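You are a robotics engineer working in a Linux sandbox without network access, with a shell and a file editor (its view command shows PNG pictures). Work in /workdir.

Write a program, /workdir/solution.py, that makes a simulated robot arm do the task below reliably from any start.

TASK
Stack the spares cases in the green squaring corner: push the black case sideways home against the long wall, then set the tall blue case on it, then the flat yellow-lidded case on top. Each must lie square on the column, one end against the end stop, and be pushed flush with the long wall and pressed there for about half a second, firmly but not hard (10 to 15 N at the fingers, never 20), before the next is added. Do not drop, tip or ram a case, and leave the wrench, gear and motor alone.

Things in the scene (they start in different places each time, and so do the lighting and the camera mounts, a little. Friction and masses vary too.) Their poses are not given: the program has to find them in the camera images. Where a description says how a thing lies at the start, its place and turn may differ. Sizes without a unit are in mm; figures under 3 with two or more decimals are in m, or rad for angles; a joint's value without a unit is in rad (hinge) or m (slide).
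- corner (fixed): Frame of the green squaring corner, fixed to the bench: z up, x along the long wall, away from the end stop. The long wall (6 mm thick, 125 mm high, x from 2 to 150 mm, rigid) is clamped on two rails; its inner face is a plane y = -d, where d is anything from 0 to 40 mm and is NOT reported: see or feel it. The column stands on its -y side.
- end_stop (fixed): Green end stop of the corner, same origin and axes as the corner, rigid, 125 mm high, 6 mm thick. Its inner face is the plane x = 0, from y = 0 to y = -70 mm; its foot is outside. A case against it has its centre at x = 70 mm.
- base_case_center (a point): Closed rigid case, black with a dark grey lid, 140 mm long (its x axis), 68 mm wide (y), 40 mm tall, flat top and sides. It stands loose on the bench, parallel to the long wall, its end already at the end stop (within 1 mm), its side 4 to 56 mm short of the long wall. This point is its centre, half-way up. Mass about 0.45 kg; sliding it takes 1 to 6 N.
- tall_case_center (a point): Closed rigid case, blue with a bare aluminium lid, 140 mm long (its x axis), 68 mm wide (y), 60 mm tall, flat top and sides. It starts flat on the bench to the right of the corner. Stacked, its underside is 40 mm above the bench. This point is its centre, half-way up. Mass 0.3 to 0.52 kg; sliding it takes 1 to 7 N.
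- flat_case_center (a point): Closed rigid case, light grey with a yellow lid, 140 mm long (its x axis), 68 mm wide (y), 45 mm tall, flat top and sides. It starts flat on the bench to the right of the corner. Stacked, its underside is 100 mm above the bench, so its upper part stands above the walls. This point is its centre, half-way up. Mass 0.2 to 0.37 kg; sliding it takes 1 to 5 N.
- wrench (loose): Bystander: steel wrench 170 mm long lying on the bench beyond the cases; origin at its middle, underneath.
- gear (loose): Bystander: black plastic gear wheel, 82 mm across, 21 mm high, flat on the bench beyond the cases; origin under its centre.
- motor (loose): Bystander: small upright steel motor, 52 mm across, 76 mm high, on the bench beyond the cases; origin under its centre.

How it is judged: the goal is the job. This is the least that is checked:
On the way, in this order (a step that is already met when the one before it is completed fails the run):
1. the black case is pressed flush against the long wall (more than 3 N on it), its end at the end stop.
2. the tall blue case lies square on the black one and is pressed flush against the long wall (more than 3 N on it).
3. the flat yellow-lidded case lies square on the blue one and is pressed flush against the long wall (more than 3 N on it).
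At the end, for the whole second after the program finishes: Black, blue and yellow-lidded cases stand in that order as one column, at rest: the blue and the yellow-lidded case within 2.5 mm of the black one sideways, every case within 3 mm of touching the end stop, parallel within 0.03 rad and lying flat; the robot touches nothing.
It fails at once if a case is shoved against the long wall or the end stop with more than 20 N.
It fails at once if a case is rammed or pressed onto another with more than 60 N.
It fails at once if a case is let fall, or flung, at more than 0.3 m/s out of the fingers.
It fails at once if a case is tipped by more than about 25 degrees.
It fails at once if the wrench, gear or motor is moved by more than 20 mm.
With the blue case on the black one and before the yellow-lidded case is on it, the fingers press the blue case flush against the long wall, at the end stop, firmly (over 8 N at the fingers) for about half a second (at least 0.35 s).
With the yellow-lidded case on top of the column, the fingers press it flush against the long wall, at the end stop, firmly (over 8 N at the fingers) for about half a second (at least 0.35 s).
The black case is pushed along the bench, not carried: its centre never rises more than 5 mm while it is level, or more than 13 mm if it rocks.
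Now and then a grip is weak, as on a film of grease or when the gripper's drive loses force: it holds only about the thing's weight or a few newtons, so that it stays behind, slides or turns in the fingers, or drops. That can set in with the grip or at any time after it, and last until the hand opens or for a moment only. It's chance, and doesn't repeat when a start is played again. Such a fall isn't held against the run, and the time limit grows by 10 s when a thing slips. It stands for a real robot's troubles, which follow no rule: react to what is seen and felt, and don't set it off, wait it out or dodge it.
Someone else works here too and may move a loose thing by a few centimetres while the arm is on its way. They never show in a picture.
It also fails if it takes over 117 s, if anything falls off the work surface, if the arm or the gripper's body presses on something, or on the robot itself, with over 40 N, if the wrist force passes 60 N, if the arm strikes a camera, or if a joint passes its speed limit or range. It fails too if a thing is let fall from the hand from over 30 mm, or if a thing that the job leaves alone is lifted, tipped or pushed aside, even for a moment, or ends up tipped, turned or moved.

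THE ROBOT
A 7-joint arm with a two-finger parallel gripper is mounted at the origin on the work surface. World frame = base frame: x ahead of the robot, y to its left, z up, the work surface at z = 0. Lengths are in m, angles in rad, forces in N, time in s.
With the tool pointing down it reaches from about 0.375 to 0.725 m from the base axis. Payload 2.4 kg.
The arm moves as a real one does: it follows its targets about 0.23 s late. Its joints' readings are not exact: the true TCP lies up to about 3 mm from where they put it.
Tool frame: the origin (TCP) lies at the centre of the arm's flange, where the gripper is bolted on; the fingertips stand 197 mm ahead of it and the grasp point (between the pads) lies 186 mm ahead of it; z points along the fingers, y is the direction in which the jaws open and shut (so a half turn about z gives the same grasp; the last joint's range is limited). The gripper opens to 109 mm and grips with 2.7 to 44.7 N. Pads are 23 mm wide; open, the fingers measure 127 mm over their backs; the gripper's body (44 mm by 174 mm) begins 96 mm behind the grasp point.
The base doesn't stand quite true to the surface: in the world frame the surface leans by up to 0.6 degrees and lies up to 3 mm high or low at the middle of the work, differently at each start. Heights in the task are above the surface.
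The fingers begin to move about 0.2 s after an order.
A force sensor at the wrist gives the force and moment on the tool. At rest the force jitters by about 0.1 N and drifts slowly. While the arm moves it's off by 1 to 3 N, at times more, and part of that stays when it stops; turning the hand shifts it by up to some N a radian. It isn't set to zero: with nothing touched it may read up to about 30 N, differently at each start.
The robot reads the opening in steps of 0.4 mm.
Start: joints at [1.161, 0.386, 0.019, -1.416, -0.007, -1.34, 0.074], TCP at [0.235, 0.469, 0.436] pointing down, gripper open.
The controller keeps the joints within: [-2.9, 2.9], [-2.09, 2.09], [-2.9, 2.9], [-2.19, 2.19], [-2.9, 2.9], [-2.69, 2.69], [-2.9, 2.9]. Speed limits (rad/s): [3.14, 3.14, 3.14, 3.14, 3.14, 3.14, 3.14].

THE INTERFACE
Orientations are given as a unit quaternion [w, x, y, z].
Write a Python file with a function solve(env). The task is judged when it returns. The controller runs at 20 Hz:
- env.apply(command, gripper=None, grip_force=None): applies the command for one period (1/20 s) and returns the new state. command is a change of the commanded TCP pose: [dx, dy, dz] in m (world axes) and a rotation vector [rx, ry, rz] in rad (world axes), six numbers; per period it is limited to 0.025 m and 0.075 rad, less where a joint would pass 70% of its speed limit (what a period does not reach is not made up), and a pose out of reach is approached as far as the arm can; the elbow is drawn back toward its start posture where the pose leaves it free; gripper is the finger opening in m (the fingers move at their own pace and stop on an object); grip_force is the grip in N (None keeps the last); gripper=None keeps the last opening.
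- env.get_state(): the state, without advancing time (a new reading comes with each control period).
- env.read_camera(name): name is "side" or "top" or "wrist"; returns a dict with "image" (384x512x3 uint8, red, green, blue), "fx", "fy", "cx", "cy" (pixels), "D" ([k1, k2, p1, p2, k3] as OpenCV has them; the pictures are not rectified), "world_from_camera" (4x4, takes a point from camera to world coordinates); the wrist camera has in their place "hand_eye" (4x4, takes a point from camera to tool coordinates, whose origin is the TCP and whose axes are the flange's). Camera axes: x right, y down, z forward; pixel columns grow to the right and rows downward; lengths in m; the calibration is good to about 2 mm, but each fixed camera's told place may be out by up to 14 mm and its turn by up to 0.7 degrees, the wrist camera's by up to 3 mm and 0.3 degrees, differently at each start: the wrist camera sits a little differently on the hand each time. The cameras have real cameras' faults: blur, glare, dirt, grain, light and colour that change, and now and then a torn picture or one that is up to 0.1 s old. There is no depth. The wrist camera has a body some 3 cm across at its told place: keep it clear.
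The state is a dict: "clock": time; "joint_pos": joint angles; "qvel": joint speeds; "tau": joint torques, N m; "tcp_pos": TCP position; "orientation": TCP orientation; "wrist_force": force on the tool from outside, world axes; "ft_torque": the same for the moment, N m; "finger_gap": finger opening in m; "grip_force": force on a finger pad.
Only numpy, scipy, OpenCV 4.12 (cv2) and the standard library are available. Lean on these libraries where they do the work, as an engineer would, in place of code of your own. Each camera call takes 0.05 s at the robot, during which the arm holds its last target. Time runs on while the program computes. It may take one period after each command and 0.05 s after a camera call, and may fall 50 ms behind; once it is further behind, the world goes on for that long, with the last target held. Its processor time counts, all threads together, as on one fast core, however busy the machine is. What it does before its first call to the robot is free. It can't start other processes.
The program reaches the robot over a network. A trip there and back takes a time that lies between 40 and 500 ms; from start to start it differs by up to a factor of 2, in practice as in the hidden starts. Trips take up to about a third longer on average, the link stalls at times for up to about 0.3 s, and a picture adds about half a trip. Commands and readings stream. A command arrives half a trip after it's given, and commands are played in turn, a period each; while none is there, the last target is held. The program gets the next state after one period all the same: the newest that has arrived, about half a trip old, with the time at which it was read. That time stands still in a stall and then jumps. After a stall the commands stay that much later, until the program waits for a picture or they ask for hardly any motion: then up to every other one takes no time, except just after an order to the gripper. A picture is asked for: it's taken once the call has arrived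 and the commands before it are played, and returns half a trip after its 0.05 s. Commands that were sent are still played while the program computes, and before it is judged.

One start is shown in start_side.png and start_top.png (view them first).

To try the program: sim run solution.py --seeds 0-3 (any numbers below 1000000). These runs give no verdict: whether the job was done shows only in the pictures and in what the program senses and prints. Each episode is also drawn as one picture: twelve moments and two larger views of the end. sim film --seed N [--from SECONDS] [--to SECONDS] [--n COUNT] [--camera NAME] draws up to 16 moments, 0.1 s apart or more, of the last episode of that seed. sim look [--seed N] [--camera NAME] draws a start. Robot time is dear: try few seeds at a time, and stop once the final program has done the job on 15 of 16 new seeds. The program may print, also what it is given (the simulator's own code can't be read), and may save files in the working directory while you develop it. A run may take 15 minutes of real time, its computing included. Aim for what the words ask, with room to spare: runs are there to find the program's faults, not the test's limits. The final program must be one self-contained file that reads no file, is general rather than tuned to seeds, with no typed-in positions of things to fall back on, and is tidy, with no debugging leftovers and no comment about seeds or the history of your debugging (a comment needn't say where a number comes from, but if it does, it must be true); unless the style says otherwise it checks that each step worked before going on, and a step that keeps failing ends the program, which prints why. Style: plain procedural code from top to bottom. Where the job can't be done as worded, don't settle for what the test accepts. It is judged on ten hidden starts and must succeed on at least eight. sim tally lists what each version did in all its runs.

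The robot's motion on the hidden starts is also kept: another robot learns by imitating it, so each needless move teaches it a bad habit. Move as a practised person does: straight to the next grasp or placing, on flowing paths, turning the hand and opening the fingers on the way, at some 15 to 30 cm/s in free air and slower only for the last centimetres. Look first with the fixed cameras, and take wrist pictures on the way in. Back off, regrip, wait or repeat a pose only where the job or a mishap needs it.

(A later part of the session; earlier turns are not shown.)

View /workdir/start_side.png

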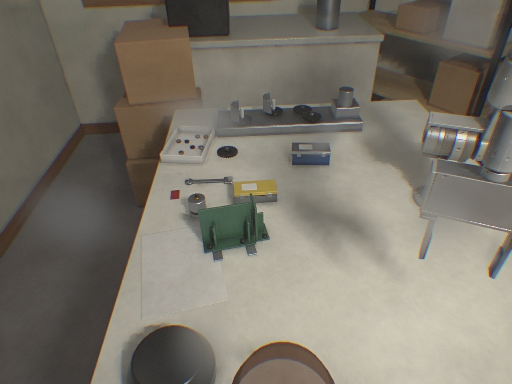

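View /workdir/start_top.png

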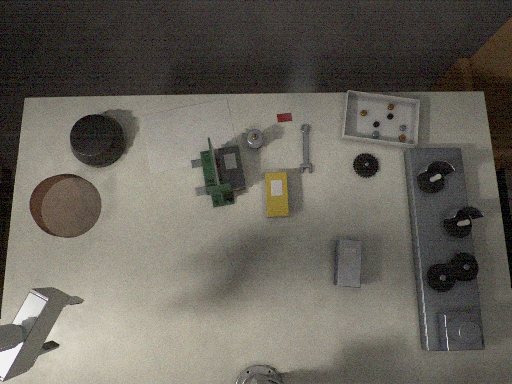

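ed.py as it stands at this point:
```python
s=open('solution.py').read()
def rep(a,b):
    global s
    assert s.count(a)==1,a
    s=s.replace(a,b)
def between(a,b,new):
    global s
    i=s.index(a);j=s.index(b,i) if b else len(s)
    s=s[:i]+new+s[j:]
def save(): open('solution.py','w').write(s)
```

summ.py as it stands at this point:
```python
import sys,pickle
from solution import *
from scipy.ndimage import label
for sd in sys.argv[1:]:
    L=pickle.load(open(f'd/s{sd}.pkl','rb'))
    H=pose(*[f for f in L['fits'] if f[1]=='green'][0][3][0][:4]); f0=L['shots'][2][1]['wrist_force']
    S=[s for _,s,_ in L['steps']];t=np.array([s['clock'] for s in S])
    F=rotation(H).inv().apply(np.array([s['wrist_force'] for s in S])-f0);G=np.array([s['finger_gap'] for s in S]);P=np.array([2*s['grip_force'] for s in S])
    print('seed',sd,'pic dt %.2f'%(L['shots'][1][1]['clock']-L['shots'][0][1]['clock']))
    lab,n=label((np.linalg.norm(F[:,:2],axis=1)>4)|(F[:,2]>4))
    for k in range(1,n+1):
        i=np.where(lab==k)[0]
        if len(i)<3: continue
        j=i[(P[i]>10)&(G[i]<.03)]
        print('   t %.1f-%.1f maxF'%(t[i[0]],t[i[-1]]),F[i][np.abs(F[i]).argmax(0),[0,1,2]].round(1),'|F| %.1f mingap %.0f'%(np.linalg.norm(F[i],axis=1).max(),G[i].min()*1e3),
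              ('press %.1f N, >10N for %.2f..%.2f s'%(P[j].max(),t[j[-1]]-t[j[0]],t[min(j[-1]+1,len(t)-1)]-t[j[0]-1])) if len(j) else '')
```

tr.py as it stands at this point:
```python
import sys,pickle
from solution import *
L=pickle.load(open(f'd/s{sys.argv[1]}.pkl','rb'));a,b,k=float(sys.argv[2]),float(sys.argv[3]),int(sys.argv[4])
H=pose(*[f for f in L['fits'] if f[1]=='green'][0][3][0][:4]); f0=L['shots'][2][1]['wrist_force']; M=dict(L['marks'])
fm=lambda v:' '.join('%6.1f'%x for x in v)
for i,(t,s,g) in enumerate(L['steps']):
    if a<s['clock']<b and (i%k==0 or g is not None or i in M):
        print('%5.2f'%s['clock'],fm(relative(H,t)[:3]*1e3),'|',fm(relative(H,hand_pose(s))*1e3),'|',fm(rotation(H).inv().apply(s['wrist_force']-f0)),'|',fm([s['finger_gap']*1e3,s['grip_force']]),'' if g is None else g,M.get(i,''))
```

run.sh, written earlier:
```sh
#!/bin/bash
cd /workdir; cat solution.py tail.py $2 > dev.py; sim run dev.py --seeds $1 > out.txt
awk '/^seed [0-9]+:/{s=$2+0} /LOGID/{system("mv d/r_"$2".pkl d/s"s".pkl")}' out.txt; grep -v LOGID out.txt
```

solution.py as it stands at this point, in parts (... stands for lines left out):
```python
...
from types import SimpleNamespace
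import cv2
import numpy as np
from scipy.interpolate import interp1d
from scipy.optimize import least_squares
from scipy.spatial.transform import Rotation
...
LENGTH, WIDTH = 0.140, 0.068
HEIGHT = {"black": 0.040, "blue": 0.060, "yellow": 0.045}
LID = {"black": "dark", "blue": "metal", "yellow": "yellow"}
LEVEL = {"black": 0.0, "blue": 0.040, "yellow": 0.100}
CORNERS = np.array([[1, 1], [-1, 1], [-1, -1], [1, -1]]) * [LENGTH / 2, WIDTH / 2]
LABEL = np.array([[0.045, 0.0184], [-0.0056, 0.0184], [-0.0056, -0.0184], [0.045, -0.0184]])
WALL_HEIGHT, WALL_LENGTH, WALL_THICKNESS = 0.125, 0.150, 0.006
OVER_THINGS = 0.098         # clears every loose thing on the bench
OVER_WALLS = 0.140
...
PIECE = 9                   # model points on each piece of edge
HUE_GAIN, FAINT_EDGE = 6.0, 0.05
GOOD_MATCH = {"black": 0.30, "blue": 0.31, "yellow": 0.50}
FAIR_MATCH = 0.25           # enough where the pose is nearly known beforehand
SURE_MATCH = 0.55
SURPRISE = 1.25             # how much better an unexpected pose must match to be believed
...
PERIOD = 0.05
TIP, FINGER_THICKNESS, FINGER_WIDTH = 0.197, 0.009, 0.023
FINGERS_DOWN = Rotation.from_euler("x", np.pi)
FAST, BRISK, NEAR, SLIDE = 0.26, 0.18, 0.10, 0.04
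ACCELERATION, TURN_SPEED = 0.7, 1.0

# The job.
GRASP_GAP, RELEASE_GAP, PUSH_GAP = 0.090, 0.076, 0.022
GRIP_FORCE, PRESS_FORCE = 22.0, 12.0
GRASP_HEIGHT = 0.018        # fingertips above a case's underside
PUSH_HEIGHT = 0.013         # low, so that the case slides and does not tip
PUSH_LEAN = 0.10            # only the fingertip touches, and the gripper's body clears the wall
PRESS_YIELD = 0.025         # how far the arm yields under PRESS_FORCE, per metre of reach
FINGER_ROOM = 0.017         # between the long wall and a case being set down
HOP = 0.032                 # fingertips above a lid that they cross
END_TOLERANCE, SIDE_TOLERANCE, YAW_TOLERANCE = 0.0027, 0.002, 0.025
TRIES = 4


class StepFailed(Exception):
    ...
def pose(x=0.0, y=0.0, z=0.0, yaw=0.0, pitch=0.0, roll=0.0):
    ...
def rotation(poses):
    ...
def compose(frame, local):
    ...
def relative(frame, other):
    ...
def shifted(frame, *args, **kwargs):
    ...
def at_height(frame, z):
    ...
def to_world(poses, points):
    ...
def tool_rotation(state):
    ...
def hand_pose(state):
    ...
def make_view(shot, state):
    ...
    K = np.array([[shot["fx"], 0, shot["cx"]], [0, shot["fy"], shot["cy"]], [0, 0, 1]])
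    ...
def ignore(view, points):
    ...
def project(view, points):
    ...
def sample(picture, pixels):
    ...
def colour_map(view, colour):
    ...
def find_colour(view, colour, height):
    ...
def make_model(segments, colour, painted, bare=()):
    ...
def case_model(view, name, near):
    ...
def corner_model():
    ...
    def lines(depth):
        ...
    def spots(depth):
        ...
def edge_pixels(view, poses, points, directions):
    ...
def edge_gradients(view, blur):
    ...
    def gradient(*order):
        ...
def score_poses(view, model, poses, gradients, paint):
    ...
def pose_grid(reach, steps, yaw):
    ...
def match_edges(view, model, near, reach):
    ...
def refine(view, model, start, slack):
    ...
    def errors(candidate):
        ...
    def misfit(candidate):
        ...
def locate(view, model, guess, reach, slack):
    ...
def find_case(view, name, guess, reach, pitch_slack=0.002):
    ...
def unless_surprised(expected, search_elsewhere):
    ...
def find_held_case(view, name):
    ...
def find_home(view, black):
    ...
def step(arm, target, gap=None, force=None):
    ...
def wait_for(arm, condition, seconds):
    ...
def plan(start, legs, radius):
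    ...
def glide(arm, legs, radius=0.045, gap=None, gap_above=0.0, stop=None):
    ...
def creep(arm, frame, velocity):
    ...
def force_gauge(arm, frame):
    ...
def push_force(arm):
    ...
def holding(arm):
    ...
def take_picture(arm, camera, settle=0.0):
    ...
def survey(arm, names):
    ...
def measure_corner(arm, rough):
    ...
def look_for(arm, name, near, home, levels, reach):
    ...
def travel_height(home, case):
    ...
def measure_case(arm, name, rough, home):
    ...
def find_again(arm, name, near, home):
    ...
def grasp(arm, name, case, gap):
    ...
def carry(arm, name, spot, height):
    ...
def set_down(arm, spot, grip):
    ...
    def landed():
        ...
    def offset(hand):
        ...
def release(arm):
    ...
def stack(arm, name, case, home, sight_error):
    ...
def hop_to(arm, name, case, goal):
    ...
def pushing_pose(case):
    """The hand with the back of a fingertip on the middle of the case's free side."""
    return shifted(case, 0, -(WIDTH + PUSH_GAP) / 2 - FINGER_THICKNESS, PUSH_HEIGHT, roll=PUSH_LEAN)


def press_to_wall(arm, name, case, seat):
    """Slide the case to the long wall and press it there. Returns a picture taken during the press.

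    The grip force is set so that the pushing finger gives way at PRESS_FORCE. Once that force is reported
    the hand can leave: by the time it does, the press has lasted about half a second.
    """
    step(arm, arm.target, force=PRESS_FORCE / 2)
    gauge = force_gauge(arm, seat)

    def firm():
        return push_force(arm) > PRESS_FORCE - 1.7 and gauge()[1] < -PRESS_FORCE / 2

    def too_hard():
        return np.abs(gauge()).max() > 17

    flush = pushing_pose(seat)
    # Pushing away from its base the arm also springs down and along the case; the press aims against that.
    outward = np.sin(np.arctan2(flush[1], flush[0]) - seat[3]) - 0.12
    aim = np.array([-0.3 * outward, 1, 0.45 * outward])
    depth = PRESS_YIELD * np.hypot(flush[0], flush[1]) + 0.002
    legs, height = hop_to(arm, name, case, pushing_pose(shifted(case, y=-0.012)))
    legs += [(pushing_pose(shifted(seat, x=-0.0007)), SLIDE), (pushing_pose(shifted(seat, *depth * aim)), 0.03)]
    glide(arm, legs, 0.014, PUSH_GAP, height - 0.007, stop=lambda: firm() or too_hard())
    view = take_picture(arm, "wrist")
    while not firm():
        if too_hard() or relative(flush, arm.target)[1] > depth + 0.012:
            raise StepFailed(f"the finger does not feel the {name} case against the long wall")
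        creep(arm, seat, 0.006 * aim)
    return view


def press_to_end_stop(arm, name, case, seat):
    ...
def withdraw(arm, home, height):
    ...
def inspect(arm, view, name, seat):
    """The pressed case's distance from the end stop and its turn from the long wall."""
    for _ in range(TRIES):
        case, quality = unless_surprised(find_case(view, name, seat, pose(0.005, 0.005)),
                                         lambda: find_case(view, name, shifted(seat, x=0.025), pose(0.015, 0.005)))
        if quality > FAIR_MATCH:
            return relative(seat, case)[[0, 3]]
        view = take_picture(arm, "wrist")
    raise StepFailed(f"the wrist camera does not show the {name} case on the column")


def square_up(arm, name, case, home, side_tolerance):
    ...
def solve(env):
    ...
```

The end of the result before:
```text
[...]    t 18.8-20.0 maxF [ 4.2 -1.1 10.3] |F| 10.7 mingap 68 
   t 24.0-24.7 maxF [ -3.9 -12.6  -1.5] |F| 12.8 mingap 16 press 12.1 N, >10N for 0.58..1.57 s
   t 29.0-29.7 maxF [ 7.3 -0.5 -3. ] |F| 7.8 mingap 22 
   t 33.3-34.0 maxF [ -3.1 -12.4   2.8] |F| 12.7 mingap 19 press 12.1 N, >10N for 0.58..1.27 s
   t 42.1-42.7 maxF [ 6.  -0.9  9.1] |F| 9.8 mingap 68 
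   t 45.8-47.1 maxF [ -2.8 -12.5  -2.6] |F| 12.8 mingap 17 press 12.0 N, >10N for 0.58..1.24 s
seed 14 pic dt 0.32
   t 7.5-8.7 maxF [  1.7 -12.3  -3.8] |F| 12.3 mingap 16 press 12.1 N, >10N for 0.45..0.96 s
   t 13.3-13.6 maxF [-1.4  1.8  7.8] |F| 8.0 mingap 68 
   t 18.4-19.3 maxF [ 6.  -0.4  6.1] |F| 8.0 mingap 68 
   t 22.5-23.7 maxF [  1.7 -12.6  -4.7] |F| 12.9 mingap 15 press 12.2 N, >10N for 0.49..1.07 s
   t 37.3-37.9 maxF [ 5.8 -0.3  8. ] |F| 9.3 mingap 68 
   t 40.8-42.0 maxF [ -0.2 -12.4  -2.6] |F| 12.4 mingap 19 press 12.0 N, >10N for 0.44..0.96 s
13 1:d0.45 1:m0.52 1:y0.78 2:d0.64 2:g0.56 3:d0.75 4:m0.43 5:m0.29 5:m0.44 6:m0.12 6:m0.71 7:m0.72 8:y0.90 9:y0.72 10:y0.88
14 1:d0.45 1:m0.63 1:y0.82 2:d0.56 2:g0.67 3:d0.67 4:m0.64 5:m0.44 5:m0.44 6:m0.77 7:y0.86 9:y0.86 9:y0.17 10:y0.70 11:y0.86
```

```bash
cd /workdir; python3 - <<'E'
from ed import *
rep('''    view = take_picture(arm, "wrist")
    while not firm():''','''    began = arm.state["clock"]
    view = take_picture(arm, "wrist")
    wait_for(arm, lambda: arm.state["clock"] > began + PRESS_TIME, PRESS_TIME)
    while not firm():''')
rep('''        creep(arm, seat, 0.006 * aim)
''','''        creep(arm, seat, 0.006 * aim)
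    for target in np.linspace(arm.target, flush, 3)[1:]:
        step(arm, target)
''')
rep("PRESS_YIELD =","PRESS_TIME = 0.55\nPRESS_YIELD =")
between("    The grip force is set so","    step(arm, arm.target, force",'''    The grip force is set so that the pushing finger gives way at PRESS_FORCE, however late the readings come.
    """
''')
save()
E
./run.sh 0; python3 summ.py 0; python3 tr.py 0 6.8 9 1 | cut -c1-6,75-; cat solution.py; awk 'length>120{print FILENAME": "FNR}' solution.py
```

```text
seed 0: ran (40.48 s, 1.32 s of it while the program computed)
  peaks (forces smoothed over 0.04 s; joint_speed as a share of its limit): {'wrist_N': 14.04, 'joint_speed': 0.26}
  printed:
    Pressed the black case with 11.8 N: +0.4 mm sideways, +0.2 mm lengthways, +0.008 rad.
    Pressed the blue case with 11.9 N: +0.3 mm sideways, -1.5 mm lengthways, -0.001 rad.
    Pressed the yellow case with 11.9 N: +0.7 mm sideways, +1.6 mm lengthways, +0.004 rad.
    The three cases are stacked in the corner.
seed 0 drawn, picture: /workdir/pics/film_28_0.png
1 run
seed 0 pic dt 0.33
   t 1.5-1.6 maxF [-3.4  3.3  1.2] |F| 4.7 mingap 76 
   t 6.9-8.0 maxF [ -3.7 -11.9   8.4] |F| 14.1 mingap 15 press 11.9 N, >10N for 0.55..1.00 s
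   t 18.7-19.8 maxF [ 5.5 -1.7 14.3] |F| 14.5 mingap 68 
   t 23.6-24.1 maxF [ -3.9 -12.    8.2] |F| 13.2 mingap 16 press 11.9 N, >10N for 0.35..0.96 s
   t 28.8-29.1 maxF [ 0.5 -0.3  6.4] |F| 6.4 mingap 68 
   t 33.3-34.4 maxF [ 6.4 -2.7 12.6] |F| 13.3 mingap 68 
   t 37.8-38.4 maxF [ -3.2 -12.    6.4] |F| 12.1 mingap 17 press 11.9 N, >10N for 0.46..1.01 s
 6.82   0.1   -3.7   -1.6 |   22.1    1.8  
 6.87  -0.7   -4.4   -1.8 |   22.1    1.9  
 6.91  -0.7   -7.1   -1.6 |   22.1    3.7  
 7.32  -0.2  -11.8   -3.0 |   17.8    5.9  pic
 7.37  -0.3  -11.7   -3.1 |   17.5    5.9  
 7.42  -0.4  -11.9   -3.2 |   17.1    5.9  
 7.47  -0.1  -11.8   -3.3 |   17.1    5.9  
 7.53  -0.1  -11.8   -3.2 |   16.7    5.9  
 7.58  -0.0  -11.8   -3.1 |   16.7    5.9  
 7.62  -0.0  -11.8   -2.7 |   16.7    5.9  
 7.66   0.0  -11.8   -2.5 |   16.3    5.9  
 7.67  -0.0  -11.9   -2.3 |   16.3    5.9  
 7.72   0.0  -11.9   -1.8 |   15.5    6.0  
 7.78   0.3  -11.3   -0.6 |   15.1    6.0  
 7.87  -3.7  -10.7    8.4 |   19.0    5.2  
 7.91  -3.5   -8.0    8.3 |   20.6    4.2  
 7.97  -2.2   -5.6    4.9 |   21.7    2.8  
 8.02  -1.4   -3.7    3.3 |   21.7    1.8  
 8.07  -0.3   -2.8    2.9 |   21.7    1.6  
 8.12   1.5   -2.3   -1.4 |   22.1    1.3  
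 8.18  -0.5    1.6   -0.3 |   22.1    0.0  
 8.22  -0.4    0.8    0.4 |   22.1    0.0 0.09 
 8.28   0.7    0.5   -0.5 |   22.1    0.0  
 8.32   0.3   -1.8    0.2 |   22.1    0.0  
 8.36   0.3   -2.0   -0.1 |   22.1    0.0  
 8.41   0.3   -0.3    0.3 |   22.1    0.0  
 8.47  -0.5   -0.5    0.7 |   22.1    0.0  
 8.53  -0.2    1.0   -0.3 |   22.1    0.0  
 8.57   0.1    0.9   -0.7 |   22.1    0.0  
 8.62   0.5   -0.6   -0.1 |   23.7    0.0  
 8.65   0.4   -1.2   -0.5 |   27.2    0.0  
 8.72   1.0    1.1    1.4 |   36.9    0.0  
 8.78   2.1    0.8    0.2 |   43.8    0.0  
 8.82  -0.1    0.9   -1.2 |   51.2    0.0  
 8.84  -0.6    0.6   -0.2 |   53.5    0.0  
 8.93  -0.1    0.2    1.0 |   66.0    0.0  
 8.97   0.3   -0.9    1.5 |   73.3    0.0  
"""Stack three spares cases in the squaring corner, pressing each against the long wall.

A pose is [x, y, z, yaw, pitch, roll]. A case's pose is that of the middle of its underside;
the hand's pose is that of the point between the fingertips, level when the fingers point down.
"home" is the pose of the bottom case when it touches both the long wall and the end stop.
"""
from types import SimpleNamespace

import cv2
import numpy as np
from scipy.interpolate import interp1d
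from scipy.optimize import least_squares
from scipy.spatial.transform import Rotation

# The scene.
LENGTH, WIDTH = 0.140, 0.068
HEIGHT = {"black": 0.040, "blue": 0.060, "yellow": 0.045}
LID = {"black": "dark", "blue": "metal", "yellow": "yellow"}
LEVEL = {"black": 0.0, "blue": 0.040, "yellow": 0.100}
CORNERS = np.array([[1, 1], [-1, 1], [-1, -1], [1, -1]]) * [LENGTH / 2, WIDTH / 2]
LABEL = np.array([[0.045, 0.0184], [-0.0056, 0.0184], [-0.0056, -0.0184], [0.045, -0.0184]])
WALL_HEIGHT, WALL_LENGTH, WALL_THICKNESS = 0.125, 0.150, 0.006
OVER_THINGS = 0.098         # clears every loose thing on the bench
OVER_WALLS = 0.140

# The pictures.
PIECE = 9                   # model points on each piece of edge
HUE_GAIN, FAINT_EDGE = 6.0, 0.05
GOOD_MATCH = {"black": 0.30, "blue": 0.31, "yellow": 0.50}
FAIR_MATCH = 0.25           # enough where the pose is nearly known beforehand
SURE_MATCH = 0.55
SURPRISE = 1.25             # how much better an unexpected pose must match to be believed

# The robot.
PERIOD = 0.05
TIP, FINGER_THICKNESS, FINGER_WIDTH = 0.197, 0.009, 0.023
FINGERS_DOWN = Rotation.from_euler("x", np.pi)
FAST, BRISK, NEAR, SLIDE = 0.26, 0.18, 0.10, 0.04
ACCELERATION, TURN_SPEED = 0.7, 1.0

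# The job.
GRASP_GAP, RELEASE_GAP, PUSH_GAP = 0.090, 0.076, 0.022
GRIP_FORCE, PRESS_FORCE = 22.0, 12.0
GRASP_HEIGHT = 0.018        # fingertips above a case's underside
PUSH_HEIGHT = 0.013         # low, so that the case slides and does not tip
PUSH_LEAN = 0.10            # only the fingertip touches, and the gripper's body clears the wall
PRESS_TIME = 0.55
PRESS_YIELD = 0.025         # how far the arm yields under PRESS_FORCE, per metre of reach
FINGER_ROOM = 0.017         # between the long wall and a case being set down
HOP = 0.032                 # fingertips above a lid that they cross
END_TOLERANCE, SIDE_TOLERANCE, YAW_TOLERANCE = 0.0027, 0.002, 0.025
TRIES = 4


class StepFailed(Exception):
    """A step of the job cannot be completed."""


# ---------------------------------------------------------------- poses

def pose(x=0.0, y=0.0, z=0.0, yaw=0.0, pitch=0.0, roll=0.0):
    return np.array([x, y, z, yaw, pitch, roll])


def rotation(poses):
    return Rotation.from_euler("ZYX", poses[..., 3:])


def compose(frame, local):
    """The world pose of something given in `frame`."""
    turn = rotation(frame)
    return np.r_[frame[:3] + turn.apply(local[:3]), (turn * rotation(local)).as_euler("ZYX")]


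def relative(frame, other):
    """The pose `other` as seen from `frame`."""
    back = rotation(frame).inv()
    return np.r_[back.apply(other[:3] - frame[:3]), (back * rotation(other)).as_euler("ZYX")]


def shifted(frame, *args, **kwargs):
    return compose(frame, pose(*args, **kwargs))


def at_height(frame, z):
    """A level pose above or below `frame`."""
    return pose(frame[0], frame[1], z, frame[3])


def to_world(poses, points):
    """Model points placed at one pose, or at each of many."""
    return points @ np.swapaxes(rotation(poses).as_matrix(), -1, -2) + poses[..., None, :3]


def tool_rotation(state):
    return Rotation.from_quat(np.roll(state["orientation"], -1))


def hand_pose(state):
    tool = tool_rotation(state)
    return np.r_[state["tcp_pos"] + tool.apply([0, 0, TIP]), (tool * FINGERS_DOWN).as_euler("ZYX")]


# ---------------------------------------------------------------- pictures

def make_view(shot, state):
    """Undistort a picture, take out haze and colour cast, and mask what the gripper hides."""
    K = np.array([[shot["fx"], 0, shot["cx"]], [0, shot["fy"], shot["cy"]], [0, 0, 1]])
    image = cv2.undistort(cv2.medianBlur(shot["image"], 3), K, np.asarray(shot["D"]))
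    image = np.maximum(image - 0.7 * np.percentile(image[8:-8:4, 8:-8:4], 0.5), 0)
    bench = np.median(image[20:340:4, 8:-8:4].reshape(-1, 3), axis=0)
    image = (image / np.maximum(bench, 1)).astype(np.float32)
    view = SimpleNamespace(K=K, log=np.log(image + 0.15), usable=np.zeros(image.shape[:2], np.uint8))
    # Edges are sought with hue exaggerated: shadows and the streaks of brushed metal differ only in brightness.
    view.vivid = cv2.transform(2 * np.sqrt(image + 0.05), HUE_GAIN * np.eye(3) - (HUE_GAIN - 1) / 3)
    view.usable[6:-6, 8:-8] = 1
    if "hand_eye" not in shot:
        view.camera = shot["world_from_camera"]
        return view

    tool = np.eye(4)
    tool[:3, :3], tool[:3, 3] = tool_rotation(state).as_matrix(), state["tcp_pos"]
    view.camera, view.hand = tool @ shot["hand_eye"], hand_pose(state)
    view.usable[-62:] = 0
    pad = state["finger_gap"] / 2
    finger = np.array([[x, y, z] for x in (-0.016, 0.016) for z in (-0.003, 0.11)
                       for y in (pad - 0.004, pad + FINGER_THICKNESS + 0.004)])
    for side in (-1, 1):
        ignore(view, to_world(view.hand, finger * [1, side, 1]))
    return view


def ignore(view, points):
    """Leave out the part of the picture that the points enclose."""
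    cv2.fillConvexPoly(view.usable, cv2.convexHull(project(view, points).astype(np.int32)), 0)


def project(view, points):
    local = (points - view.camera[:3, 3]) @ (view.camera[:3, :3] @ view.K.T)
    return local[..., :2] / local[..., 2:]


def sample(picture, pixels):
    return cv2.remap(picture, pixels.astype(np.float32), None, cv2.INTER_LINEAR)


def colour_map(view, colour):
    """How strongly, up to 1, each pixel has the colour."""
    r, g, b = cv2.split(cv2.GaussianBlur(view.log, (0, 0), 1.0))
    if colour == "yellow":
        strength = (np.minimum(r, g) - b - 0.15) / 0.35 * (r - g < 0.45) * (g > -0.6)
    elif colour == "blue":
        strength = (np.minimum(b - r, 2 * (b - g)) - 0.12) / 0.25
    elif colour == "green":
        strength = (np.minimum(g - r, 3 * (g - b)) - 0.06) / 0.16
    elif colour == "metal":     # a strong colour counts against it
        return np.clip((0.5 - np.abs(r - b)) / 0.2, -1, 1) * view.usable
    else:
        strength = 0.6 - np.maximum(r, b) - 2 * np.abs(g - r) - np.abs(r - b)
    return np.clip(strength, 0, 1) * view.usable


def find_colour(view, colour, height):
    """The bench spot under the largest patch of the colour within the arm's reach, or None."""
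    mask = (colour_map(view, colour) > 0.5).astype(np.uint8)
    mask = cv2.morphologyEx(mask, cv2.MORPH_OPEN, np.ones((3, 3)))
    mask = cv2.morphologyEx(mask, cv2.MORPH_CLOSE, np.ones((9, 9)))
    _, _, stats, centres = cv2.connectedComponentsWithStats(mask)
    for i in 1 + np.argsort(-stats[1:, cv2.CC_STAT_AREA]):
        ray = view.camera[:3, :3] @ np.linalg.solve(view.K, [*centres[i], 1])
        x, y, _ = view.camera[:3, 3] + ray * (height - view.camera[2, 3]) / ray[2]
        if stats[i, cv2.CC_STAT_AREA] > 30 and x > 0.2 and 0.3 < np.hypot(x, y) < 0.85:
            return pose(x, y)
    return None


# ---------------------------------------------------------------- fitting models to pictures

def make_model(segments, colour, painted, bare=()):
    """Edges cut into pieces of PIECE points each, points that show the colour, and `bare` ones that do not."""
    points, directions = [], []
    for a, b in np.array(segments):
        length = np.linalg.norm(b - a)
        count = PIECE * int(np.ceil(length / 0.036))
        points.append(np.linspace(a, b, 2 * count + 1)[1::2])
        directions.append(np.tile((b - a) / length, (count, 1)))
    return SimpleNamespace(points=np.vstack(points), directions=np.vstack(directions), colour=colour,
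                           spots=np.array([*painted, *bare]),
                           spot_weights=np.r_[np.ones(len(painted)), -np.ones(len(bare))] / len(painted))


def case_model(view, name, near):
    """The lid, its label (counted twice), and the foot of each side that faces the camera.

    From close up the gripper hides the near end, and the label is the surest thing to go by.
    """
    top = HEIGHT[name]
    eye = relative(near, pose(*view.camera[:3, 3]))
    label = [[[*p, top], [*q, top]] for p, q in zip(LABEL, np.roll(LABEL, -1, axis=0))]
    lid = [[x, y, top] for x in np.linspace(-0.06, 0.06, 7) for y in (-0.026, 0.026)]
    if eye[2] - top < 0.18:
        outline = np.c_[np.maximum(CORNERS, [0, -WIDTH]), np.full(4, top)]
        return make_model(3 * label + [outline[:2], outline[2:], outline[::3]], LID[name], lid[6:])
    segments = 2 * label
    for p, q in zip(CORNERS, np.roll(CORNERS, -1, axis=0)):
        segments.append([[*p, top], [*q, top]])
        middle = (p + q) / 2
        if (eye[:2] - middle) @ middle / np.linalg.norm(middle) > 0.12 * eye[2]:
            segments.append([[*p, 0], [*q, 0]])
    return make_model(segments, LID[name], lid)


def corner_model():
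    """The top edges of both walls and the long wall's free end, about home."""
    stop, wall, top = -LENGTH / 2, WIDTH / 2, WALL_HEIGHT
    end = stop + WALL_LENGTH

    def lines(depth):
        """Along the top of the long wall and of the end stop, `depth` behind their inner faces."""
        return [[[stop + 0.01, wall + depth, top], [end, wall + depth, top]],
                [[stop - depth, wall, top], [stop - depth, wall - 0.03, top]]]

    def spots(depth):
        return [spot for a, b in lines(depth) for spot in np.linspace(a, b, 10)[2:-1]]

    segments = lines(0) + lines(WALL_THICKNESS) + [[[end, wall, top], [end, wall, top - 0.07]]]
    return make_model(segments, "green", spots(WALL_THICKNESS / 2), spots(1.5 * WALL_THICKNESS))


def edge_pixels(view, poses, points, directions):
    """Where edge points fall in the picture, and the edges' normals there."""
    pixels = project(view, to_world(poses, points))
    along = project(view, to_world(poses, points + 0.001 * directions)) - pixels
    return pixels, along[..., ::-1] * [1, -1] / np.hypot(along[..., :1], along[..., 1:])


def edge_gradients(view, blur):
    """The picture's gradients without those of soft shadows, scaled to near 1 on the crest of a clear edge."""
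    sharp, soft = (cv2.GaussianBlur(view.vivid, (0, 0), sigma) for sigma in (blur, 3 * blur))

    def gradient(*order):
        whole, slow = (cv2.Sobel(image, cv2.CV_32F, *order, scale=blur / 3) for image in (sharp, soft))
        return np.clip(whole - slow, np.minimum(whole, 0), np.maximum(whole, 0))

    gx, gy = gradient(1, 0), gradient(0, 1)
    size = 2 * round(2.5 * blur) + 1
    crest = cv2.dilate(cv2.transform(gx * gx + gy * gy, np.ones((1, 3))), np.ones((size, size), np.uint8))
    scale = (view.usable / np.sqrt(crest + FAINT_EDGE ** 2))[..., None]
    return gx * scale, gy * scale


def score_poses(view, model, poses, gradients, paint):
    """How well the picture agrees with the model at each pose, from 0 to about 1.

    A piece of edge counts if the picture changes the same way all along it. Both the lengthways and the
    crossways edges must be there, and the model's colour adds to the score.
    """
    points, directions = model.points[1::3], model.directions[1::3]
    lengthways = np.abs(model.directions[::PIECE, 0]) > 0.5
    scores = []
    for batch in np.array_split(poses, 1 + len(poses) // 500):
        pixels, normals = (a.astype(np.float32) for a in edge_pixels(view, batch, points, directions))
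        across = sample(gradients[0], pixels) * normals[..., :1] + sample(gradients[1], pixels) * normals[..., 1:]
        first, middle, last = across[:, 0::3], across[:, 1::3], across[:, 2::3]
        shared = np.einsum("ijk,ijk->ij", first, middle + last) + np.einsum("ijk,ijk->ij", middle, last)
        strength = np.maximum(shared / 3, 0) ** 0.7
        coloured = sample(paint, project(view, to_world(batch, model.spots))) @ model.spot_weights
        edges = np.sqrt(strength[:, lengthways].mean(axis=1) * strength[:, ~lengthways].mean(axis=1))
        scores.append(edges * (0.5 + 0.5 * coloured))
    return np.concatenate(scores)


def pose_grid(reach, steps, yaw):
< truncated lines 328-519 >
...mes):
    """Rough poses of cases on the bench, from the fixed cameras."""
    found = {}
    for _ in range(TRIES):
        side, top = take_picture(arm, "side"), take_picture(arm, "top")
        # Each search starts from a coloured patch: the camera that shows it, its colour and height,
        # how far to its right the case's middle is, and how far around that to search.
        hints = {"black": (side, "green", 0.05, 0.07, 0.05),
                 "blue": (side, "blue", 0.025, 0.04, 0.04),
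                 "yellow": (top, "yellow", HEIGHT["yellow"], 0.0, 0.02)}
        for name in sorted(set(names) - set(found)):
            view, colour, height, offset, reach = hints[name]
            spot = find_colour(view, colour, height)
            if spot is not None:
                case, quality = find_case(top, name, spot - pose(y=offset), pose(reach, reach, yaw=0.5))
                if quality > GOOD_MATCH[name]:
                    found[name] = pose(case[0], case[1], yaw=case[3])
        if len(found) == len(names):
            return found
    raise StepFailed(f"the fixed cameras do not show the {' or '.join(set(names) - set(found))} case lying flat")


def measure_corner(arm, rough):
    """Fly to the corner and measure the black case's pose and home."""
    glide(arm, [(shifted(rough, -0.028, -0.046, WALL_HEIGHT + 0.04), FAST)], gap=PUSH_GAP)
    for _ in range(TRIES):
        view = take_picture(arm, "wrist", settle=0.35)
        black, quality = find_case(view, "black", rough, pose(0.045, 0.045, yaw=0.14))
        home, wall_quality = find_home(view, black)
        if quality > GOOD_MATCH["black"] and wall_quality > FAIR_MATCH:
            arm.target = view.hand      # the arm is at rest: count later moves from its readings here
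            return pose(*black[:4]), home
    raise StepFailed("the wrist camera cannot make out the black case and the corner")


def look_for(arm, name, near, home, levels, reach):
    """The pose of a case lying flat at one of the `levels` in a wrist picture, or None."""
    view = take_picture(arm, "wrist", settle=0.3)
    fits = []
    for z in sorted(levels, reverse=True):
        if z == 0:      # the lid of the column is not the one sought
            ignore(view, to_world(shifted(home, z=LEVEL[name]), np.c_[1.1 * CORNERS, np.zeros(4)]))
        case, quality = find_case(view, name, at_height(near, z), reach)
        if quality > GOOD_MATCH[name] and abs(case[2] - z) < 0.013:
            fits.append((quality, pose(*case[:4])))
    return max(fits, key=lambda fit: fit[0])[1] if fits else None


def travel_height(home, case):
    """How high to travel between the column and a case on the bench: higher if the end stop is near the way."""
    along, across = relative(home, case)[:2]
    return OVER_WALLS if along < -0.03 and across > 0.25 * along - 0.125 else OVER_THINGS


def measure_case(arm, name, rough, home):
    """Fly from the column to above a case, opening the fingers on the way, and measure its pose."""
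    height = travel_height(home, rough)
    start_height = max(height, LEVEL[name] + HOP)
    over = shifted(rough, 0, 0.005, max(height, HEIGHT[name] + 0.055))
    glide(arm, withdraw(arm, home, start_height) + [(over, FAST)], gap=GRASP_GAP, gap_above=start_height - 0.012)
    case = look_for(arm, name, rough, home, [0], pose(0.06, 0.06, yaw=0.28))
    if case is None:
        case = look_for(arm, name, rough, home, [0], pose(0.07, 0.07, yaw=0.49))
    return find_again(arm, name, rough, home) if case is None else case


def find_again(arm, name, near, home):
    """Look from higher up for a case last known `near` a pose; if need be, ask the fixed cameras where."""
    height = LEVEL[name] + HEIGHT[name] + 0.055
    for attempt in range(TRIES):
        if attempt == 2:
            near = survey(arm, [name])[name]
        if attempt in (0, 2):
            legs = [(at_height(arm.target, height), BRISK), (at_height(near, height), FAST)]
            glide(arm, legs, 0.02, GRASP_GAP, height - 0.012)
        case = look_for(arm, name, near, home, [0, LEVEL[name]], pose(0.07, 0.07, yaw=0.49))
        if case is not None:
            return case
    raise StepFailed(f"the {name} case is not to be seen lying flat")


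# ---------------------------------------------------------------- picking and placing

def grasp(arm, name, case, gap):
    """Close the fingers across the middle of the case. True if they hold it."""
    gauge = force_gauge(arm, case)
    above = at_height(case, max(case[2] + HEIGHT[name] + 0.025, arm.target[2] - 0.04))
    legs = [(above, BRISK), (shifted(case, z=GRASP_HEIGHT), NEAR)]
    if not glide(arm, legs, 0.015, gap, stop=lambda: gauge()[2] > 8):
        glide(arm, [(hand_pose(arm.state) + pose(z=0.01), FAST)])
        return False
    step(arm, arm.target, 0.0, GRIP_FORCE)
    return wait_for(arm, lambda: holding(arm) and arm.state["grip_force"] > GRIP_FORCE / 2, 1.8)


def carry(arm, name, spot, height):
    """Bring the case over its spot. Returns the hand's pose on the case, or None if the case is gone."""
    # A case sliding in the fingers still clears the column's edge, and lands on it before it leaves them.
    lifted = at_height(arm.target, max(spot[2] + HEIGHT[name] + 0.005, height + GRASP_HEIGHT))
    over = shifted(spot, 0.012, -0.001, 0.022 + GRASP_HEIGHT)
    start = relative(over, lifted)
    # The case enters from the open side, so that it does not sweep across the end stop.
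    gate = shifted(over, max(0.008, start[0] * 0.07 / max(0.07, -start[1])), -0.07, lifted[2] - over[2])
    legs = [(lifted, BRISK), (gate, FAST)] if start[1] < -0.06 else []
    if not glide(arm, legs + [(over, BRISK)], stop=lambda: not holding(arm)):
        return None
    for _ in range(2):
        view = take_picture(arm, "wrist", settle=0.15)
        if not holding(arm):
            return None
        grip, quality = find_held_case(view, name)
        if quality > FAIR_MATCH:
            return grip
    return pose(z=GRASP_HEIGHT)     # felt but not made out: touch will find the column


def set_down(arm, spot, grip):
    """Lower the case along the end stop until the column bears it. False if the case is gone."""
    gauge = force_gauge(arm, spot)

    def landed():
        from_stop, _, from_below = gauge()
        return from_below > 4 + 0.5 * abs(from_stop) or not holding(arm)

    def offset(hand):
        return relative(spot, hand) - grip

    legs = [(compose(shifted(spot, 0.003, 0, 0.010), grip), NEAR),
            (compose(shifted(spot, -0.0015, 0, 0.004), grip), 0.02)]
    glide(arm, legs, 0.004, stop=landed)
    at_stop = False
    while not landed() and offset(arm.target)[2] > -0.014:
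        at_stop = at_stop or (gauge()[0] > 1.5 and offset(hand_pose(arm.state))[0] < 0.003)
        inward = 0.0007 * (gauge()[0] - 3) if offset(arm.target)[0] > -0.006 else 0
        creep(arm, spot, [inward, 0, -0.0045])
    if not holding(arm):
        return False
    step(arm, arm.target + pose(z=hand_pose(arm.state)[2] - 0.001 - arm.target[2]))
    while not at_stop and gauge()[0] < 3 and offset(arm.target)[0] > -0.006:
        creep(arm, spot, [-0.004, 0, 0])
    return True


def release(arm):
    step(arm, arm.target, RELEASE_GAP)
    if not wait_for(arm, lambda: arm.state["grip_force"] < 1 and abs(arm.state["finger_gap"] - WIDTH) > 0.001, 2.5):
        raise StepFailed("the fingers do not open")


def stack(arm, name, case, home, sight_error):
    """Put the case on the column, a finger's room from the long wall. Returns its pose there."""
    spot = shifted(home, 0, -FINGER_ROOM, LEVEL[name])
    for _ in range(TRIES):
        case = shifted(case, y=sight_error)
        along, across = relative(home, case)[:2]
        on_column = case[2] > spot[2] - 0.015 and across > -WIDTH / 2
        if on_column and across > -FINGER_ROOM - 0.005:
            return case     # it has slipped on to the column, and is pushed home from there
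        room = -across - (0 if on_column else WIDTH) if abs(along) < LENGTH / 2 + FINGER_WIDTH else np.inf
        if room < FINGER_THICKNESS + 0.005:
            raise StepFailed(f"the {name} case lies too close to the column for a finger to fit between them")

        if grasp(arm, name, case, min(GRASP_GAP, WIDTH + room - FINGER_THICKNESS)):
            grip = carry(arm, name, spot, travel_height(home, case))
            if grip is not None and set_down(arm, spot, grip):
                release(arm)
                return spot
        print(f"The fingers have no hold on the {name} case; looking for it again.")
        last_known = hand_pose(arm.state)
        release(arm)
        case = find_again(arm, name, last_known, home)
    raise StepFailed(f"the {name} case keeps slipping out of the fingers")


# ---------------------------------------------------------------- pushing

def hop_to(arm, name, case, goal):
    """Legs that rise clear of the case's lid, cross it and come down at `goal`, and the height they cross at."""
    height = case[2] + HEIGHT[name] + HOP
    rise = [(at_height(arm.target, height), BRISK)] if arm.target[2] < height else []
    return rise + [(goal + pose(z=height - goal[2]), BRISK), (goal, NEAR)], height


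def pushing_pose(case):
    """The hand with the back of a fingertip on the middle of the case's free side."""
    return shifted(case, 0, -(WIDTH + PUSH_GAP) / 2 - FINGER_THICKNESS, PUSH_HEIGHT, roll=PUSH_LEAN)


def press_to_wall(arm, name, case, seat):
    """Slide the case to the long wall and press it there. Returns a picture taken during the press.

    The grip force is set so that the pushing finger gives way at PRESS_FORCE, however late the readings come.
    """
    step(arm, arm.target, force=PRESS_FORCE / 2)
    gauge = force_gauge(arm, seat)

    def firm():
        return push_force(arm) > PRESS_FORCE - 1.7 and gauge()[1] < -PRESS_FORCE / 2

    def too_hard():
        return np.abs(gauge()).max() > 17

    flush = pushing_pose(seat)
    # Pushing away from its base the arm also springs down and along the case; the press aims against that.
    outward = np.sin(np.arctan2(flush[1], flush[0]) - seat[3]) - 0.12
    aim = np.array([-0.3 * outward, 1, 0.45 * outward])
    depth = PRESS_YIELD * np.hypot(flush[0], flush[1]) + 0.002
    legs, height = hop_to(arm, name, case, pushing_pose(shifted(case, y=-0.012)))
    legs += [(pushing_pose(shifted(seat, x=-0.0007)), SLIDE), (pushing_pose(shifted(seat, *depth * aim)), 0.03)]
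    glide(arm, legs, 0.014, PUSH_GAP, height - 0.007, stop=lambda: firm() or too_hard())
    began = arm.state["clock"]
    view = take_picture(arm, "wrist")
    wait_for(arm, lambda: arm.state["clock"] > began + PRESS_TIME, PRESS_TIME)
    while not firm():
        if too_hard() or relative(flush, arm.target)[1] > depth + 0.012:
            raise StepFailed(f"the finger does not feel the {name} case against the long wall")
        creep(arm, seat, 0.006 * aim)
    for target in np.linspace(arm.target, flush, 3)[1:]:
        step(arm, target)
    return view


def press_to_end_stop(arm, name, case, seat):
    """Slide the case lengthways to the end stop with the fingers' edges. Returns its new pose."""
    # The hand leans towards the base for reach, and away from the long wall to clear it.
    on_end = pose((LENGTH + FINGER_WIDTH) / 2 + 0.003, 0, HEIGHT[name] - 0.012, pitch=-0.2, roll=PUSH_LEAN)
    goal = shifted(seat, y=relative(seat, case)[1])
    legs, height = hop_to(arm, name, case, compose(shifted(goal, x=relative(seat, case)[0] + 0.016), on_end))
    gauge = force_gauge(arm, seat)
    glide(arm, legs + [(compose(goal, on_end), 0.025)], 0.014, PUSH_GAP, height - 0.007)
    while gauge()[0] < 8 and relative(compose(goal, on_end), arm.target)[0] > -0.012:
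        creep(arm, seat, [-0.0025, 0, 0])
    glide(arm, [(compose(shifted(goal, x=0.014), on_end), NEAR)])
    return goal


def withdraw(arm, home, height):
    """Legs that take the pushing finger off the column and up to `height`."""
    clear = pushing_pose(shifted(home, y=-0.018))
    clear[2] = arm.target[2]
    return [(clear, BRISK), (at_height(clear, height), FAST)]


def inspect(arm, view, name, seat):
    """The pressed case's distance from the end stop and its turn from the long wall."""
    for _ in range(TRIES):
        case, quality = unless_surprised(find_case(view, name, seat, pose(0.005, 0.005)),
                                         lambda: find_case(view, name, shifted(seat, x=0.025), pose(0.015, 0.005)))
        if quality > FAIR_MATCH:
            return relative(seat, case)[[0, 3]]
        view = take_picture(arm, "wrist")
    raise StepFailed(f"the wrist camera does not show the {name} case on the column")


def square_up(arm, name, case, home, side_tolerance):
    """Press the case into the corner and check how it lies. Returns home as seen and felt there."""
    seat = shifted(home, z=LEVEL[name])
    off_stop = relative(seat, case)[0] > 2 * END_TOLERANCE and relative(seat, case)[1] > -0.025
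    for _ in range(TRIES):
        if off_stop:
            case = press_to_end_stop(arm, name, case, seat)
        view = press_to_wall(arm, name, case, seat)
        felt = shifted(hand_pose(arm.state), y=(arm.state["finger_gap"] + WIDTH) / 2 + FINGER_THICKNESS)
        side_gap = -relative(seat, felt)[1]
        end_gap, yaw = inspect(arm, view, name, seat)
        print(f"Pressed the {name} case with {push_force(arm):.1f} N: {1000 * side_gap:+.1f} mm sideways, "
              f"{1000 * end_gap:+.1f} mm lengthways, {yaw:+.3f} rad.")
        off_stop = end_gap > END_TOLERANCE
        if not off_stop and side_gap < side_tolerance and abs(yaw) < YAW_TOLERANCE:
            return shifted(home, np.clip(end_gap, -0.0015, 0.0015), -side_gap)
        case = shifted(seat, end_gap, -side_gap)
        glide(arm, [(pushing_pose(shifted(case, y=-0.012)), NEAR)])
    raise StepFailed(f"the {name} case will not lie square in the corner")


# ---------------------------------------------------------------- the job

def solve(env):
    state = env.get_state()
    arm = SimpleNamespace(env=env, state=state, target=hand_pose(state), forces=[state["wrist_force"]])
    try:
        rough = survey(arm, list(HEIGHT))
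        black, home_seen = measure_corner(arm, rough["black"])
        # Until this first press the long wall has only been seen, to within a few millimetres.
        home = square_up(arm, "black", black, home_seen, side_tolerance=0.007)
        sight_error = np.clip(relative(home_seen, home)[1], -0.003, 0.003)

        for name in ("blue", "yellow"):
            case = measure_case(arm, name, rough[name], home)
            case = stack(arm, name, case, home, sight_error)
            square_up(arm, name, case, home, SIDE_TOLERANCE)

        glide(arm, withdraw(arm, home, sum(HEIGHT.values()) + HOP))
        print("The three cases are stacked in the corner.")
    except StepFailed as reason:
        glide(arm, [(hand_pose(arm.state), NEAR)])      # stop leaning on anything
        print(f"Stopped: {reason}.")
```

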